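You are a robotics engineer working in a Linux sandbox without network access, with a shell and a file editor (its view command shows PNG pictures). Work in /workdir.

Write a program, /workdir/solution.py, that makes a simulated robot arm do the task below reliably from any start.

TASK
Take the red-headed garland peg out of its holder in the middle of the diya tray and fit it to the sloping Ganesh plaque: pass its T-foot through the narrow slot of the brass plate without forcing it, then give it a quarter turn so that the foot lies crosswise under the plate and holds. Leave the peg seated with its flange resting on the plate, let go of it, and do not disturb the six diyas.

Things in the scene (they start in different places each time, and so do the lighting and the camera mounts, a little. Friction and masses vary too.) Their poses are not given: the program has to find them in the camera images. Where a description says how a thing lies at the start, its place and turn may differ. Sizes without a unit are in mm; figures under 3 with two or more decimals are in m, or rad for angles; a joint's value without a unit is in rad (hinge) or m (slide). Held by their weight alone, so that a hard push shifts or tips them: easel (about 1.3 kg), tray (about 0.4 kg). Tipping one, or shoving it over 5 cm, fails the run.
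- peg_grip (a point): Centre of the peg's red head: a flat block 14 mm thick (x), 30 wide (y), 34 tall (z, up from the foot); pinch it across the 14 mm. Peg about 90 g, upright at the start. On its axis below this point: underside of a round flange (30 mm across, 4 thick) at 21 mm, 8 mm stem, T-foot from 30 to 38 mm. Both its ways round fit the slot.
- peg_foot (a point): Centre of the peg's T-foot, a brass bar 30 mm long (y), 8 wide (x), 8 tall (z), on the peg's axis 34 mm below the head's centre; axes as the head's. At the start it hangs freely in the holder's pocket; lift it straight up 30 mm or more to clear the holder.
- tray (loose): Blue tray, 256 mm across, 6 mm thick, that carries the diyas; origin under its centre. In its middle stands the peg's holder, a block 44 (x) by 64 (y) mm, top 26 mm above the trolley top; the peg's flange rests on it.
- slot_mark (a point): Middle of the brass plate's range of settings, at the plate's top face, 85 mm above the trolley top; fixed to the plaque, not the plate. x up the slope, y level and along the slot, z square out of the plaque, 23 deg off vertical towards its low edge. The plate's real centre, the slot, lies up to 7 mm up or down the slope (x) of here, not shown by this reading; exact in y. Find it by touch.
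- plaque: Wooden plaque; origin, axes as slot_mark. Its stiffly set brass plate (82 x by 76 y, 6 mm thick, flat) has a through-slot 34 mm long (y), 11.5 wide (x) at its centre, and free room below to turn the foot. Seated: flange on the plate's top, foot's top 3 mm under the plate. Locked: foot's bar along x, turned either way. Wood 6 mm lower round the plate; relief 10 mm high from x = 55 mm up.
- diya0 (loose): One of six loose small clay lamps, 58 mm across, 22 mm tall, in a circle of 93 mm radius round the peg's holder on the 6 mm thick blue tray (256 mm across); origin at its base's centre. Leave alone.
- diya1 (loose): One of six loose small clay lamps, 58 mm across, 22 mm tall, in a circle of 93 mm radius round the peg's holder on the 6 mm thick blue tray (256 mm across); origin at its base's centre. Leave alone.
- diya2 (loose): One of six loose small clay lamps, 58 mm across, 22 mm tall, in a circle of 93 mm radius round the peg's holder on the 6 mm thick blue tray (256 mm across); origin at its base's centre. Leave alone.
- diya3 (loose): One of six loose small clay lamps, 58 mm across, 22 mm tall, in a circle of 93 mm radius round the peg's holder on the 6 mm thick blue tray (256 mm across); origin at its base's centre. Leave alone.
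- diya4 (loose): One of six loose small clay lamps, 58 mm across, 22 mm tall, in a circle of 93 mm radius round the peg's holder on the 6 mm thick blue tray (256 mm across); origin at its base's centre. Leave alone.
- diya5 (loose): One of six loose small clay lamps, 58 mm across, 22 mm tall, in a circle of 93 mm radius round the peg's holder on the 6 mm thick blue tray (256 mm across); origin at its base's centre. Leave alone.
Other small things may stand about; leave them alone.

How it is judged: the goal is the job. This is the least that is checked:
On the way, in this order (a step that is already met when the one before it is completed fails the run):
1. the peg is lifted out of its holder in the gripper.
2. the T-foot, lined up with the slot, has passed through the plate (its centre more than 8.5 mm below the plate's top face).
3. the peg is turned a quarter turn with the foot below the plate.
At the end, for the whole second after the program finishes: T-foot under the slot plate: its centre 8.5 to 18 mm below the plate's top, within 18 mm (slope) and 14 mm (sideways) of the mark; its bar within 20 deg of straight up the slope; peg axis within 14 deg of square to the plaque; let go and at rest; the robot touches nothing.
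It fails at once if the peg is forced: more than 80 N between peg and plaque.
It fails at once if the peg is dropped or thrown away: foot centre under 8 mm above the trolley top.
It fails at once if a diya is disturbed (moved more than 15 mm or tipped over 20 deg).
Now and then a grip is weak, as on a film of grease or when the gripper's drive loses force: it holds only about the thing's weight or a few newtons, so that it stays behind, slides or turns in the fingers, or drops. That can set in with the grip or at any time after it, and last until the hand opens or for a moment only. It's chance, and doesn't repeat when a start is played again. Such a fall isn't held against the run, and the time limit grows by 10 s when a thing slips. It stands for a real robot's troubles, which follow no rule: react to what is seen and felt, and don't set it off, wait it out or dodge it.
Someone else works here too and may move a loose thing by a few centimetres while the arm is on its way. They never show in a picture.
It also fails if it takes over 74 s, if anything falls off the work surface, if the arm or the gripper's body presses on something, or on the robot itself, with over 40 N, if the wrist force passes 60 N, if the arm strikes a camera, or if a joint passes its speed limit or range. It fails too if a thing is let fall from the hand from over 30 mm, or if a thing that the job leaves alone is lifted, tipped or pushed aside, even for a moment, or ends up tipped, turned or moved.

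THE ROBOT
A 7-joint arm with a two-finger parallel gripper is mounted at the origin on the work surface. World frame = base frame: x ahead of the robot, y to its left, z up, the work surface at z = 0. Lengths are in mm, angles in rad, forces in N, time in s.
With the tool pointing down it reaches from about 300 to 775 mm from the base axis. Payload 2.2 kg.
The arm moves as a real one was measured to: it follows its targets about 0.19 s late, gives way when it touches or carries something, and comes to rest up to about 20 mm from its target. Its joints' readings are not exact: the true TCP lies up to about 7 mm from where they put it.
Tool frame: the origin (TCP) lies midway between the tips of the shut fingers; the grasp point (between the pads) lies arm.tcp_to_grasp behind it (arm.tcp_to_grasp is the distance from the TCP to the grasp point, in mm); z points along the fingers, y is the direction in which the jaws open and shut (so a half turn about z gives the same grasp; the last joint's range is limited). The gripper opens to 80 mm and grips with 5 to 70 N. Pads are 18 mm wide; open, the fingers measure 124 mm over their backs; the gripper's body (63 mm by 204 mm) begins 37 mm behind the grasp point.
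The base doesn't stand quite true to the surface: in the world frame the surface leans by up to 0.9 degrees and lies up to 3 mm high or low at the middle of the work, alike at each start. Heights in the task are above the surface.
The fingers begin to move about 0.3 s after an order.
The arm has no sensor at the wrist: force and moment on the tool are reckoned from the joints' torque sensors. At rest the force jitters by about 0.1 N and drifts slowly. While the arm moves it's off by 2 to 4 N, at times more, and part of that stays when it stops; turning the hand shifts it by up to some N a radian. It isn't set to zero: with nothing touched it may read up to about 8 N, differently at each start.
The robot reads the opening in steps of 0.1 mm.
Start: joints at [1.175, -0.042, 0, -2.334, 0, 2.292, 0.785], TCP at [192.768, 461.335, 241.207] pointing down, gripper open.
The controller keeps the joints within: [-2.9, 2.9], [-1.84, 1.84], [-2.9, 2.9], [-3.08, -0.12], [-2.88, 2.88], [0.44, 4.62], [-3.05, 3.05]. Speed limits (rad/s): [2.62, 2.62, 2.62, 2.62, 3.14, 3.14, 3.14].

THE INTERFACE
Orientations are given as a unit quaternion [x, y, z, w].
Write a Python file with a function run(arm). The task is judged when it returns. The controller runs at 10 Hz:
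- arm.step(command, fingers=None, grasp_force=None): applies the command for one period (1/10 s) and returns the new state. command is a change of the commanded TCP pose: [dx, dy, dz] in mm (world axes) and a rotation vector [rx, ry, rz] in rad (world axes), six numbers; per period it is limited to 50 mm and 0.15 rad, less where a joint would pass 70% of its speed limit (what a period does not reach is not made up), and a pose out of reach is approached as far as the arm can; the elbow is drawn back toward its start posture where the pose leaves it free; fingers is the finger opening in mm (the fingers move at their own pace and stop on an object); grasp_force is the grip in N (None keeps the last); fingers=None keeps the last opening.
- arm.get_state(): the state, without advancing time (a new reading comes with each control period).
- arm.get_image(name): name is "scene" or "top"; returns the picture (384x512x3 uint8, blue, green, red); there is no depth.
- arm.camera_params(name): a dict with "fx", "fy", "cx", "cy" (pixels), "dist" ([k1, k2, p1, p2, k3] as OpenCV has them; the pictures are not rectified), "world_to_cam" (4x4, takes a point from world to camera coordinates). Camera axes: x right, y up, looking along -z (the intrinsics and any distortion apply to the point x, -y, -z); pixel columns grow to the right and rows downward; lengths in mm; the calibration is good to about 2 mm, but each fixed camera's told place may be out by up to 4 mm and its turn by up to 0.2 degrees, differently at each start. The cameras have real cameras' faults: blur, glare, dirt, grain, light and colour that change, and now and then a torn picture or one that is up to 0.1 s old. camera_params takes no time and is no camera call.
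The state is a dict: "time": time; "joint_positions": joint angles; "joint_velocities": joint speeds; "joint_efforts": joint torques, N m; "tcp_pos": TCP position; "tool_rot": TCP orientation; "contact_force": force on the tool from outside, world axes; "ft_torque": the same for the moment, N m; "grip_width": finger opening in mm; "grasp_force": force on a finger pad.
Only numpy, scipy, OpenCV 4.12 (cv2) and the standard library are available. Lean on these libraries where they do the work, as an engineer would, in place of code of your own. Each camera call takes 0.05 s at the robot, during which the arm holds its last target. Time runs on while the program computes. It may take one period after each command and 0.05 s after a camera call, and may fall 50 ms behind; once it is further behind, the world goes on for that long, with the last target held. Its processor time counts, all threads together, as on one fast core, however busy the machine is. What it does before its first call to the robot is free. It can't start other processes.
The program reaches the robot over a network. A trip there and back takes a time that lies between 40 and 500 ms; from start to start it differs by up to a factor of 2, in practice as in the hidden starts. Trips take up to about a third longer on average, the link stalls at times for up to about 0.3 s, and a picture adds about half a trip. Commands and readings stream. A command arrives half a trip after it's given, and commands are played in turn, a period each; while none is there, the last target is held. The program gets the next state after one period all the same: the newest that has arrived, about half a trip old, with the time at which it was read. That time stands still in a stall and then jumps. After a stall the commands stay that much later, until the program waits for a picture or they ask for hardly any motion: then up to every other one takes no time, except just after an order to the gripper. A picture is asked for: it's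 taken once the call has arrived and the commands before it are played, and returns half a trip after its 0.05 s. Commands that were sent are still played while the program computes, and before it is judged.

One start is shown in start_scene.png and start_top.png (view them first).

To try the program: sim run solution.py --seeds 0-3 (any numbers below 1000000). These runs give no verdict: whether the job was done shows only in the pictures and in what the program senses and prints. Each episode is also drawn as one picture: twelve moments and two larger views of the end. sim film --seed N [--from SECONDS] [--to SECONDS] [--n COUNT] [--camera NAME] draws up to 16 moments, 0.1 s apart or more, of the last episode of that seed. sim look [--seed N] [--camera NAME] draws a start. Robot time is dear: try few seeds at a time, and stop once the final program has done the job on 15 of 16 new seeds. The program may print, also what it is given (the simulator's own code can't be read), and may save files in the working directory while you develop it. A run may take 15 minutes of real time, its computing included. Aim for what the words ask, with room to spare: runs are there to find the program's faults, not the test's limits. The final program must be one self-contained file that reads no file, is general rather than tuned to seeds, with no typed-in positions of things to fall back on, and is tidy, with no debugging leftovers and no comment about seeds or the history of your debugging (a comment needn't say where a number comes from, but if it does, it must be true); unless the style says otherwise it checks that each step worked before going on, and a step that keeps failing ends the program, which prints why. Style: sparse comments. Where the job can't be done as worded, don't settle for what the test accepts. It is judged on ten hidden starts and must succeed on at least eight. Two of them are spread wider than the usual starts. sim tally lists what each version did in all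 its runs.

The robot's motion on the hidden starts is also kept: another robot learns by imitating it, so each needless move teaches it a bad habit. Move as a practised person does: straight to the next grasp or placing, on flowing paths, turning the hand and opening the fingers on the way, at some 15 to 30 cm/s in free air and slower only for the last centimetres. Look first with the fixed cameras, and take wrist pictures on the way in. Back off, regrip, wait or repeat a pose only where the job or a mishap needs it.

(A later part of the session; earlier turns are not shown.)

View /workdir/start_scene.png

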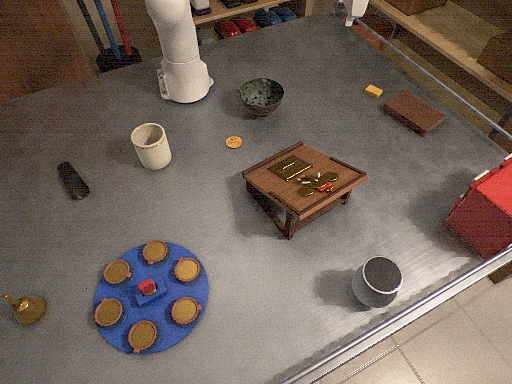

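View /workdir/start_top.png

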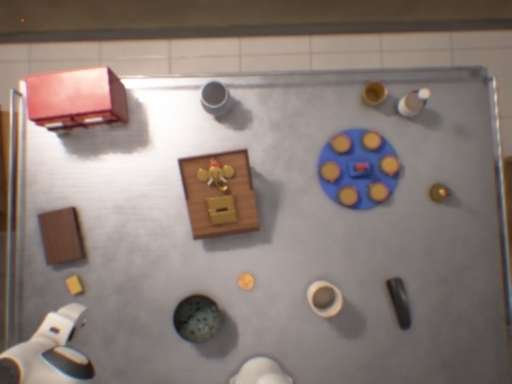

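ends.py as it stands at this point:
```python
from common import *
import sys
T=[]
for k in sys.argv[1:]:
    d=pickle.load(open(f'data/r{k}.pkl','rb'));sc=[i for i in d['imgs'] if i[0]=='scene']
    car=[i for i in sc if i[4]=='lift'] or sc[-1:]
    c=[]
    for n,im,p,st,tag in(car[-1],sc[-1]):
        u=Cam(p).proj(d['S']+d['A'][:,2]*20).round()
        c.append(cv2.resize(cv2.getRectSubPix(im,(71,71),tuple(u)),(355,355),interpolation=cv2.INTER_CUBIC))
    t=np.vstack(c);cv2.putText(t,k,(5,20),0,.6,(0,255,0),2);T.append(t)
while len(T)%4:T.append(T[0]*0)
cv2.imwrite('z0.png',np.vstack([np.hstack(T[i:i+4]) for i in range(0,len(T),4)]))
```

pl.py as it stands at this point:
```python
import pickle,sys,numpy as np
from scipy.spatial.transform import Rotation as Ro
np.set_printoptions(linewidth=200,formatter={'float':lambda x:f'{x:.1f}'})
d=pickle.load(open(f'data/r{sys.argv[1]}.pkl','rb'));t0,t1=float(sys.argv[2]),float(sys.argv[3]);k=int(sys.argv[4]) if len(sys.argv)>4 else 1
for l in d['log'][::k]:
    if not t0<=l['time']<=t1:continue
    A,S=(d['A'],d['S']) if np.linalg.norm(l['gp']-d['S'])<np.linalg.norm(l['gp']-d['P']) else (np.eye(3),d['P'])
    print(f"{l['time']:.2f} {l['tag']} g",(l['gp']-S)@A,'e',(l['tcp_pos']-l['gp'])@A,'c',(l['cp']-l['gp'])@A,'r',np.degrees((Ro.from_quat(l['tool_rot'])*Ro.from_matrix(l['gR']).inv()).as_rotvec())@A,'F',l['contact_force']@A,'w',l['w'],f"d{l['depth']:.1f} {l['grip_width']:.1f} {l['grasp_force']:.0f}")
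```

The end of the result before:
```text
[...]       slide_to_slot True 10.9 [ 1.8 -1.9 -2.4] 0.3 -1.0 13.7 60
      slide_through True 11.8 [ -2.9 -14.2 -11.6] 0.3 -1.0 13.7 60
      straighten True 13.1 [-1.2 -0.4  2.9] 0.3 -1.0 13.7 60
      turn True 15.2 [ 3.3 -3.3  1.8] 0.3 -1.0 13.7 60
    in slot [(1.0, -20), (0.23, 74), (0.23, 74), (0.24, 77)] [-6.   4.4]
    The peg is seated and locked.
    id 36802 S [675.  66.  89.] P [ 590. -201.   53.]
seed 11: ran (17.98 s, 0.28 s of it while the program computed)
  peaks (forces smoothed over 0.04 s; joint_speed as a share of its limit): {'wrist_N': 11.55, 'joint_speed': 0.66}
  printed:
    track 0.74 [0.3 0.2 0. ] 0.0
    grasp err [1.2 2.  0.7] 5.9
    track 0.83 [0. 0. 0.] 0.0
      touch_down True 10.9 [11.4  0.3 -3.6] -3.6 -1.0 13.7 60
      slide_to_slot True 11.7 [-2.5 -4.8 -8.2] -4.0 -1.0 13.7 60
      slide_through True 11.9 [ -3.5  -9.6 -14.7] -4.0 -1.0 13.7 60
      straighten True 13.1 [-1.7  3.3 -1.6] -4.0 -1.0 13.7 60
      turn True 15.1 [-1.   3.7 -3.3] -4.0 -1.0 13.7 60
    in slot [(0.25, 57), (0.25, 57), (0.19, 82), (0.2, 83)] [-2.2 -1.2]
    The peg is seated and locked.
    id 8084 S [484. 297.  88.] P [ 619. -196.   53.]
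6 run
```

```bash
cd /workdir; python3 ends.py 55481 77766 65594 54986 36802 8084; python3 pl.py 77766 4.4 8.2 2;python3 pl.py 77766 11.2 14.5;python3 pl.py 77766 14.5 20 4; python3 pl.py 54986 10.6 16.5 2
```

View /workdir/z0.png

View /workdir/pics/film_26_9.png

View /workdir/pics/film_26_7.png

```text
4.45 grip g [0.0 0.0 -7.3] e [-0.7 0.7 -3.1] c [6.7 2.4 -2.6] r [0.1 0.1 -0.4] F [-1.5 -0.9 0.6] w None d0.0 38.7 0
4.66 grip g [0.0 0.0 -7.3] e [-0.6 0.7 -3.1] c [6.7 2.4 -2.4] r [0.2 0.1 -0.3] F [-1.4 -0.2 0.6] w None d0.0 17.8 0
4.86 lift g [0.0 0.0 -3.2] e [-0.0 0.8 -7.2] c [6.6 2.4 4.8] r [0.3 0.0 -0.2] F [-1.2 -0.4 2.1] w None d0.0 13.7 60
5.06 back g [0.0 0.2 1.6] e [1.3 1.2 -10.7] c [1.1 -0.4 1.4] r [0.4 -0.1 -0.2] F [-1.5 -1.5 1.0] w None d0.0 14.0 3
5.26 back g [0.0 0.5 -3.8] e [2.5 1.3 -1.8] c [-0.1 -1.2 1.4] r [0.4 -0.3 -0.0] F [-2.2 -1.2 -0.3] w None d0.0 14.0 3
5.46 back g [0.0 0.8 -8.5] e [2.3 1.0 2.8] c [-1.6 -2.1 -3.4] r [0.4 -0.3 0.1] F [-1.3 -1.0 -0.3] w None d0.0 14.0 3
5.65 back g [0.0 0.9 -10.1] e [1.1 0.4 1.7] c [-1.3 -2.0 -3.3] r [0.3 -0.0 0.3] F [-0.1 -1.3 1.1] w None d0.0 14.0 3
5.86 back g [0.0 0.9 -10.1] e [-0.9 -0.5 -3.5] c [-1.3 -2.0 -3.2] r [0.0 0.3 0.4] F [1.8 1.3 1.8] w None d0.0 14.3 3
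6.06 back g [0.0 0.9 -10.1] e [-1.2 -0.6 -4.1] c [-1.3 -2.0 -3.2] r [0.0 0.4 0.4] F [0.2 0.0 1.9] w None d0.0 22.8 0
6.26 back g [0.0 0.9 -10.1] e [-1.2 -0.7 -4.4] c [-1.3 -1.9 -3.1] r [0.0 0.4 0.5] F [0.3 0.3 1.9] w None d0.0 35.5 0
6.46 back g [0.0 0.9 -10.1] e [-1.2 -0.7 -4.4] c [-1.2 -1.9 -3.0] r [0.0 0.4 0.6] F [0.1 0.2 2.3] w None d0.0 35.3 0
6.66 back g [0.0 0.9 -10.1] e [-1.2 -0.8 -4.5] c [-1.2 -1.9 -3.0] r [0.0 0.4 0.6] F [0.5 0.3 2.7] w None d0.0 17.8 0
6.86 lift g [0.0 0.9 -6.0] e [-1.2 -0.7 -8.5] c [-0.8 -1.5 4.8] r [0.0 0.4 0.7] F [0.4 0.0 2.5] w None d0.0 13.7 60
7.06 lift g [0.0 0.9 12.2] e [-1.0 -0.6 -26.2] c [-4.5 -3.6 3.2] r [0.0 0.4 0.7] F [-0.1 -0.6 -0.3] w None d0.0 13.7 60
7.26 lift g [0.0 0.9 43.7] e [0.0 -0.1 -48.5] c [-4.2 -4.0 3.0] r [-0.0 0.3 0.7] F [-0.5 -0.5 -2.4] w None d0.0 13.7 60
7.46 lift g [0.0 0.7 88.5] e [2.1 1.3 -66.6] c [-4.7 -3.3 2.4] r [-0.0 0.4 0.8] F [-0.1 0.4 -2.7] w None d0.0 13.7 60
7.66 lift g [-0.1 -36.6 124.4] e [3.6 39.4 -60.6] c [0.5 -8.4 2.8] r [0.5 1.5 2.4] F [-0.8 0.8 -2.8] w None d0.0 13.7 60
7.86 lift g [-0.2 -89.0 139.1] e [11.2 70.2 -29.8] c [3.2 -7.0 3.6] r [1.7 2.4 4.4] F [-0.6 1.8 0.1] w None d0.0 13.7 60
8.06 lift g [-0.4 -143.0 146.9] e [16.6 68.2 -13.0] c [2.5 -7.1 3.2] r [2.1 4.0 5.7] F [0.4 0.6 -0.9] w None d0.0 13.7 60
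11.28 h_down g [11.0 -3.4 32.2] e [-1.3 1.1 2.4] c [8.9 -2.3 -2.8] r [-0.2 0.3 -0.4] F [-0.2 -0.5 0.0] w [9.6 4.0 2.3] d2.5 13.7 60
11.37 h_down g [11.0 -3.4 30.6] e [-1.0 0.8 2.7] c [9.1 -2.4 -2.8] r [-0.2 0.3 -0.4] F [0.6 -1.4 -0.1] w [9.9 3.7 1.1] d2.5 13.7 60
11.37 h_down g [11.0 -3.4 29.0] e [-1.0 0.8 4.3] c [9.2 -2.5 -2.9] r [-0.2 0.3 -0.4] F [0.6 -1.4 -0.1] w [9.9 3.7 1.1] d2.5 13.7 60
11.37 h_down g [11.0 -3.4 27.4] e [-1.0 0.8 5.9] c [9.3 -2.6 -2.9] r [-0.2 0.3 -0.4] F [0.6 -1.4 -0.1] w [9.9 3.7 1.1] d2.5 13.7 60
11.68 h_down g [11.0 -3.4 25.8] e [-0.4 0.4 2.9] c [9.4 -2.7 -2.9] r [-0.2 0.3 -0.4] F [1.4 -2.3 -0.3] w [10.5 3.3 -3.6] d2.5 13.7 60
11.78 h_down g [11.0 -3.4 24.2] e [-0.3 0.4 3.9] c [9.4 -2.8 -2.9] r [-0.3 0.3 -0.4] F [1.5 -1.8 0.1] w [10.6 3.2 -4.2] d2.5 13.7 60
11.88 h_down g [11.0 -3.4 22.6] e [-0.1 0.2 5.1] c [9.5 -2.8 -2.9] r [-0.3 0.3 -0.4] F [0.4 -1.6 -0.1] w [10.8 3.1 -4.6] d2.5 13.7 60
11.93 h_down g [11.0 -3.4 21.0] e [-0.1 0.2 6.3] c [9.5 -2.8 -2.9] r [-0.3 0.3 -0.4] F [0.4 -1.9 -0.1] w [10.8 3.0 -4.9] d2.5 13.7 60
12.07 h_down g [11.0 -3.4 19.4] e [0.4 0.1 7.2] c [9.5 -2.9 -2.9] r [-0.2 0.2 -0.4] F [-0.1 -1.9 2.1] w [11.3 3.0 -5.7] d2.5 13.7 60
12.18 h_down g [11.0 -3.4 17.8] e [0.9 -0.1 8.7] c [9.4 -2.8 -2.9] r [-0.2 0.2 -0.4] F [-0.3 -1.6 3.0] w [11.8 2.8 -5.7] d2.5 13.7 60
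12.28 h_down g [11.0 -3.4 16.5] e [1.2 -0.2 9.9] c [9.4 -2.7 -2.9] r [-0.2 0.2 -0.4] F [0.1 -1.4 3.3] w [12.1 2.7 -5.8] d2.5 13.7 60
12.38 o_slot g [9.8 -3.4 26.4] e [2.7 -0.3 -0.0] c [1.8 -1.4 -7.9] r [-0.2 0.1 -0.4] F [-1.0 -1.2 5.2] w [12.5 2.6 -5.9] d2.6 13.7 60
12.47 o_slot g [8.5 -3.4 26.3] e [4.2 -0.3 -0.0] c [-1.2 -1.7 -8.3] r [-0.2 0.1 -0.4] F [-1.6 -1.2 6.3] w [12.7 2.6 -5.9] d2.6 13.7 60
12.57 o_slot g [7.2 -3.4 26.3] e [5.7 -0.4 -0.0] c [-3.8 -2.1 -8.4] r [-0.2 0.1 -0.4] F [-2.0 -0.6 7.5] w [12.9 2.4 -6.0] d2.3 13.7 60
12.68 o_slot g [5.9 -3.4 26.2] e [7.1 -0.5 -0.0] c [-4.6 -1.5 -7.9] r [-0.2 0.1 -0.4] F [-1.5 -0.0 7.8] w [13.0 2.4 -6.0] d2.0 13.7 60
12.78 o_slot g [4.6 -3.4 26.2] e [8.4 -0.5 0.0] c [-3.8 -1.4 -7.0] r [-0.2 0.1 -0.4] F [-0.9 0.0 8.0] w [13.0 2.4 -6.1] d2.0 13.7 60
12.88 o_slot g [3.3 -3.4 26.2] e [9.5 -0.5 -0.0] c [-2.9 -1.3 -5.9] r [-0.2 0.2 -0.3] F [0.9 0.0 8.4] w [12.8 2.4 -6.1] d2.0 13.7 60
12.97 o_slot g [2.0 -3.4 26.1] e [10.6 -0.5 -0.0] c [-2.1 -1.2 -5.0] r [-0.2 0.2 -0.3] F [1.7 -0.1 9.1] w [12.6 2.4 -6.2] d2.0 13.7 60
13.07 o_slot g [0.7 -3.4 26.0] e [11.8 -0.5 -0.0] c [-1.3 -1.2 -4.0] r [-0.2 0.1 -0.3] F [2.2 0.1 9.8] w [12.5 2.4 -6.2] d2.0 13.7 60
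13.18 o_slot g [-0.6 -3.4 26.0] e [13.1 -0.6 0.0] c [-0.5 -1.1 -3.1] r [-0.1 -0.1 -0.3] F [2.4 0.3 10.7] w [12.6 2.4 -6.2] d2.0 13.7 60
13.28 hrough g [11.1 -2.5 26.0] e [1.3 -1.4 0.0] c [-0.4 -1.1 -2.9] r [-0.1 -0.2 -0.3] F [2.5 -0.0 10.1] w [12.5 2.3 -6.2] d2.0 13.7 60
13.38 hrough g [11.1 -1.0 26.0] e [1.2 -2.9 0.1] c [-0.2 -1.1 -2.6] r [-0.1 -0.4 -0.2] F [2.5 0.2 9.6] w [12.5 2.4 -6.2] d2.0 13.7 60
13.47 hrough g [11.1 0.5 26.0] e [0.5 -4.6 0.1] c [0.1 -1.0 -2.3] r [-0.1 -0.5 -0.2] F [3.1 0.2 9.3] w [11.9 2.2 -6.2] d2.0 13.7 60
13.57 hrough g [11.1 2.0 26.0] e [-0.4 -6.4 0.1] c [0.3 -1.0 -2.0] r [-0.0 -0.5 -0.2] F [2.4 -0.2 8.6] w [11.0 2.0 -6.1] d2.0 13.7 60
13.68 hrough g [11.1 3.5 26.0] e [-0.4 -7.9 0.2] c [0.2 -1.0 -2.0] r [-0.0 -0.5 -0.3] F [1.5 -0.2 7.6] w [11.0 2.0 -6.1] d2.0 13.7 60
13.78 hrough g [11.1 5.0 26.0] e [-0.3 -9.3 0.2] c [0.2 -1.1 -2.0] r [0.0 -0.5 -0.4] F [0.7 -0.8 7.6] w [11.1 2.0 -6.0] d2.0 13.7 60
13.88 hrough g [11.1 6.5 26.0] e [-0.3 -10.7 0.2] c [0.2 -1.1 -2.0] r [0.0 -0.6 -0.5] F [0.6 -1.6 7.7] w [11.2 2.1 -6.0] d2.0 13.7 60
13.97 hrough g [11.1 8.0 26.0] e [-0.3 -12.1 0.2] c [0.1 -1.1 -2.0] r [0.0 -0.6 -0.5] F [0.3 -2.3 7.5] w [11.2 2.2 -6.0] d2.0 13.7 60
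14.07 hrough g [11.1 8.0 26.0] e [-0.2 -12.0 0.2] c [0.1 -1.1 -2.0] r [0.0 -0.6 -0.5] F [0.5 -2.8 7.3] w [11.2 2.4 -6.1] d2.0 13.7 60
14.17 hrough g [11.1 8.0 26.0] e [-0.1 -11.5 0.2] c [0.1 -1.1 -2.0] r [0.0 -0.6 -0.4] F [-0.1 -4.0 7.4] w [11.4 2.9 -6.0] d2.0 13.7 60
14.28 hrough g [11.1 8.0 26.0] e [0.3 -10.2 0.2] c [0.1 -1.2 -2.1] r [0.0 -0.6 -0.3] F [-1.0 -4.3 8.5] w [11.7 4.2 -6.0] d2.0 13.7 60
14.38 hrough g [11.1 9.5 26.0] e [0.8 -10.0 0.2] c [0.1 -1.3 -2.0] r [0.1 -0.6 -0.2] F [-1.3 -5.2 6.9] w [12.2 5.8 -6.0] d2.0 13.7 60
14.47 hrough g [11.1 11.0 26.0] e [1.2 -10.2 0.2] c [0.1 -1.4 -2.0] r [0.1 -0.6 -0.1] F [-0.9 -4.8 7.2] w [12.6 7.2 -6.0] d2.0 13.7 60
14.88 hrough g [11.1 15.5 26.0] e [2.4 -10.2 0.2] c [-0.0 -1.6 -2.0] r [0.2 -0.7 0.1] F [-0.7 -6.0 5.9] w [13.9 11.8 -6.0] d2.0 13.7 60
15.22 hrough g [11.1 20.0 26.0] e [3.4 -11.2 0.2] c [-0.2 -1.7 -2.0] r [0.2 -0.7 0.4] F [-1.2 -5.1 5.2] w [14.8 15.3 -6.0] d2.0 13.7 60
15.68 hrough g [11.1 24.5 26.0] e [4.5 -11.4 0.3] c [-0.4 -1.8 -2.1] r [0.3 -0.7 0.8] F [-1.1 -5.1 6.3] w [15.9 19.6 -5.9] d2.0 13.7 60
16.07 hrough g [11.1 29.0 26.0] e [5.1 -11.6 0.1] c [-0.7 -1.9 -2.2] r [0.3 -0.8 0.9] F [-1.1 -4.5 7.0] w [16.5 23.9 -6.0] d2.0 13.7 60
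16.48 hrough g [11.1 30.5 26.0] e [5.5 -9.2 0.1] c [-0.8 -2.0 -2.2] r [0.3 -0.8 0.9] F [-0.5 -4.2 6.7] w [16.9 27.9 -6.1] d2.0 13.7 60
16.88 thdraw g [18.0 22.1 30.0] e [-1.4 -0.1 -3.9] c [2.0 -3.2 1.0] r [0.3 -0.8 0.8] F [-1.0 -4.0 6.6] w [17.0 28.5 -6.1] d2.0 13.7 60
17.27 thdraw g [18.0 22.1 37.7] e [-2.5 -1.2 -10.8] c [-0.1 -3.4 0.2] r [0.1 -0.2 0.6] F [0.4 -1.4 -0.9] w [15.5 27.3 -5.3] d2.0 13.7 60
17.68 thdraw g [18.0 14.4 38.7] e [-3.4 3.2 -10.7] c [1.2 -3.2 0.1] r [-0.0 0.0 0.2] F [0.5 -0.1 -1.6] w [14.5 23.9 -4.1] d2.0 13.7 60
18.07 thdraw g [18.0 16.6 40.1] e [-3.6 -3.3 -11.0] c [-0.2 1.1 -0.8] r [-0.1 -0.0 -0.1] F [-1.2 0.4 -0.2] w [14.4 19.6 -3.2] d2.0 13.7 60
18.48 thdraw g [18.0 14.0 39.9] e [-3.0 2.1 -10.9] c [-0.2 -1.2 -0.9] r [0.1 -0.1 -0.0] F [-0.9 -2.0 -0.2] w [15.0 22.5 -3.2] d2.0 13.7 60
18.88 thdraw g [18.0 8.2 40.1] e [-3.8 4.2 -10.7] c [2.7 -3.2 -0.2] r [-0.1 -0.0 -0.3] F [0.3 -0.0 -1.4] w [14.2 18.7 -2.8] d2.0 13.7 60
19.27 thdraw g [18.0 3.7 41.7] e [-1.8 0.2 -10.2] c [4.1 -3.8 1.4] r [-0.2 -0.3 -0.5] F [-0.7 0.9 -2.1] w [16.5 10.2 -0.7] d2.0 13.7 60
19.68 thdraw g [18.0 3.7 44.5] e [-0.6 -3.1 -11.1] c [-1.0 -1.5 -0.8] r [-0.3 -0.3 -0.4] F [-1.5 1.1 -2.0] w [17.6 6.9 1.2] d2.0 13.7 60
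10.66 o_slot g [-3.3 -3.4 29.5] e [6.9 -3.6 -0.1] c [-4.4 2.2 -5.8] r [-0.2 -0.1 -0.5] F [0.8 1.5 9.2] w [3.7 -0.7 -2.8] d2.0 13.9 58
10.86 o_slot g [-5.9 -3.4 28.8] e [3.3 -0.4 -3.1] c [-5.0 2.5 -6.5] r [0.2 0.4 -0.5] F [2.1 0.2 1.5] w [-2.7 2.7 -6.5] d2.0 13.9 58
11.06 hrough g [-4.2 -0.7 24.0] e [1.3 -0.1 -0.2] c [-4.6 1.6 -7.0] r [0.4 0.4 -0.4] F [1.0 0.1 3.5] w [-3.1 5.8 -8.3] d2.1 13.9 58
11.27 hrough g [-4.2 2.3 23.8] e [1.3 -3.0 -0.1] c [-5.0 2.0 -5.9] r [0.4 0.3 -0.4] F [1.0 0.6 5.1] w [-3.1 5.9 -8.4] d2.0 13.9 58
11.47 hrough g [-4.2 5.3 23.8] e [1.4 -4.6 -0.3] c [-3.4 1.6 -4.0] r [0.4 0.2 -0.5] F [0.8 -0.6 4.2] w [-2.9 7.3 -8.7] d2.0 13.9 58
11.67 hrough g [-4.2 8.3 23.0] e [1.7 -4.2 -0.6] c [-3.3 1.4 -3.7] r [0.5 0.1 -0.5] F [-0.6 -0.6 4.2] w [-2.5 10.8 -9.8] d2.0 13.9 58
11.86 hrough g [-4.2 11.3 21.5] e [1.9 -2.7 -1.7] c [-4.4 1.8 -5.0] r [0.8 0.2 -0.4] F [-0.9 -3.2 -0.5] w [-2.4 15.5 -12.3] d2.1 13.9 58
12.07 ighten g [-2.5 9.6 18.6] e [-0.9 0.5 -1.2] c [-5.4 3.1 -8.4] r [0.4 0.4 -0.4] F [0.4 -2.5 -0.1] w [-3.5 6.9 5.6] d3.0 13.9 58
12.27 ighten g [-2.5 8.8 14.7] e [-1.6 4.2 -0.2] c [0.9 0.1 -7.3] r [-1.5 0.6 -0.2] F [0.4 0.0 7.4] w [-4.2 9.9 2.7] d3.0 13.9 58
12.47 ighten g [-2.5 7.6 14.6] e [-1.0 5.0 -0.5] c [6.4 -2.3 -1.6] r [-4.0 0.2 -0.3] F [-2.0 1.1 9.7] w [-3.5 9.7 2.3] d3.0 13.9 58
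12.67 ighten g [-2.5 6.4 14.2] e [-0.3 5.0 -0.2] c [6.2 -3.4 -1.8] r [-4.8 0.4 -0.4] F [-2.4 0.7 1.4] w [-2.8 9.1 2.1] d3.0 13.9 58
12.87 ighten g [-2.5 5.6 13.9] e [-0.5 3.5 -0.6] c [2.0 -2.8 -6.5] r [-4.5 0.8 -0.0] F [-1.5 1.1 2.0] w [-3.1 7.6 1.3] d3.0 13.9 58
13.07 ighten g [-2.5 5.2 13.1] e [-2.0 0.5 -0.3] c [2.6 -3.9 -5.7] r [-3.4 1.0 0.1] F [-0.9 3.1 4.1] w [-4.7 4.9 0.6] d3.0 13.9 58
13.26 ighten g [-2.5 5.1 12.6] e [-2.1 -1.8 -0.1] c [4.0 -3.0 -5.5] r [-1.3 1.0 -0.2] F [-2.5 1.1 2.8] w [-4.8 3.0 0.3] d2.8 13.9 58
13.47 turn g [-2.5 5.1 12.4] e [-1.6 -3.5 -0.0] c [4.7 -4.9 -2.7] r [-0.5 0.8 2.6] F [-3.9 2.0 3.9] w [-4.3 1.5 0.2] d2.5 13.9 58
13.66 turn g [-2.5 5.1 12.4] e [-1.9 -4.3 0.1] c [7.8 -6.3 2.1] r [-0.3 0.5 8.9] F [-2.6 2.4 -0.6] w [-4.5 0.7 0.3] d2.5 13.9 58
13.86 turn g [-2.5 5.1 12.4] e [-0.8 -5.2 -0.0] c [7.9 -5.0 2.1] r [-0.0 0.0 14.8] F [-2.7 1.7 3.2] w [-3.3 -0.2 0.2] d2.5 13.9 58
14.07 turn g [-2.5 5.1 12.3] e [2.2 -6.6 0.0] c [7.9 -3.2 1.9] r [-0.2 -0.5 17.9] F [-4.0 0.8 4.6] w [-0.2 -1.5 0.1] d2.5 13.9 58
14.27 turn g [-2.5 5.1 12.3] e [2.8 -5.8 0.1] c [8.3 -1.3 2.0] r [-0.4 -0.5 19.4] F [-3.8 -0.1 4.4] w [0.5 -0.8 0.2] d2.5 13.9 58
14.47 turn g [-2.5 5.1 12.3] e [3.5 -4.5 0.1] c [9.3 -0.2 2.3] r [-0.6 -0.6 19.0] F [-4.3 -2.4 3.8] w [1.2 0.5 0.2] d2.5 13.9 58
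14.67 turn g [-2.5 5.1 12.3] e [4.0 -3.2 0.1] c [9.7 1.1 2.3] r [-0.7 -0.5 16.8] F [-4.1 -3.2 3.9] w [1.7 1.8 0.2] d2.5 13.9 58
14.87 turn g [-2.5 5.1 12.3] e [4.2 -2.2 0.2] c [10.0 2.0 2.3] r [-0.7 -0.5 12.7] F [-4.1 -1.6 4.4] w [1.9 2.7 0.3] d2.5 13.9 58
15.07 turn g [-2.5 5.1 12.3] e [4.3 -1.5 0.2] c [10.0 3.3 2.1] r [-0.8 -0.5 6.7] F [-4.8 -2.2 3.9] w [2.0 3.4 0.3] d2.5 13.9 58
15.27 open g [-2.5 5.1 12.3] e [4.4 -1.1 0.2] c [10.0 3.1 2.7] r [-0.8 -0.6 2.4] F [-5.0 -3.3 4.7] w [2.0 3.8 0.3] d2.5 13.9 58
15.47 open g [-2.5 5.1 12.3] e [4.4 -1.0 0.2] c [9.4 3.2 2.2] r [-0.8 -0.6 1.6] F [-5.7 -3.0 4.3] w [2.1 3.9 0.3] d2.5 13.9 58
15.67 open g [-2.5 5.1 12.3] e [4.6 -0.4 -0.0] c [9.3 3.2 2.2] r [-0.7 -0.5 1.4] F [-2.9 -3.2 -0.3] w [2.2 4.5 0.1] d2.5 23.9 0
15.87 open g [-2.5 5.1 26.8] e [4.5 -0.2 -14.6] c [-1.1 4.5 1.7] r [-0.6 -0.5 1.2] F [-2.7 -2.7 -0.2] w [2.2 4.7 0.0] d2.5 42.2 0
16.06 open g [-2.5 5.1 59.7] e [3.6 1.2 -46.1] c [-3.8 1.7 2.2] r [-0.1 -0.3 0.7] F [-3.4 -2.8 -1.1] w [1.2 6.3 1.4] d2.5 43.9 0
16.26 open g [-2.5 5.1 84.6] e [2.7 -2.9 -49.7] c [-4.4 1.5 2.0] r [0.2 -0.3 0.2] F [-4.0 -1.4 -1.7] w [0.3 2.3 22.7] d2.5 43.9 0
16.47 open g [-2.5 5.1 98.1] e [3.6 -5.9 -28.8] c [-5.0 1.5 2.2] r [0.2 -0.5 0.1] F [-3.7 -1.3 -1.2] w [1.3 -0.8 57.1] d2.5 43.9 0
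```

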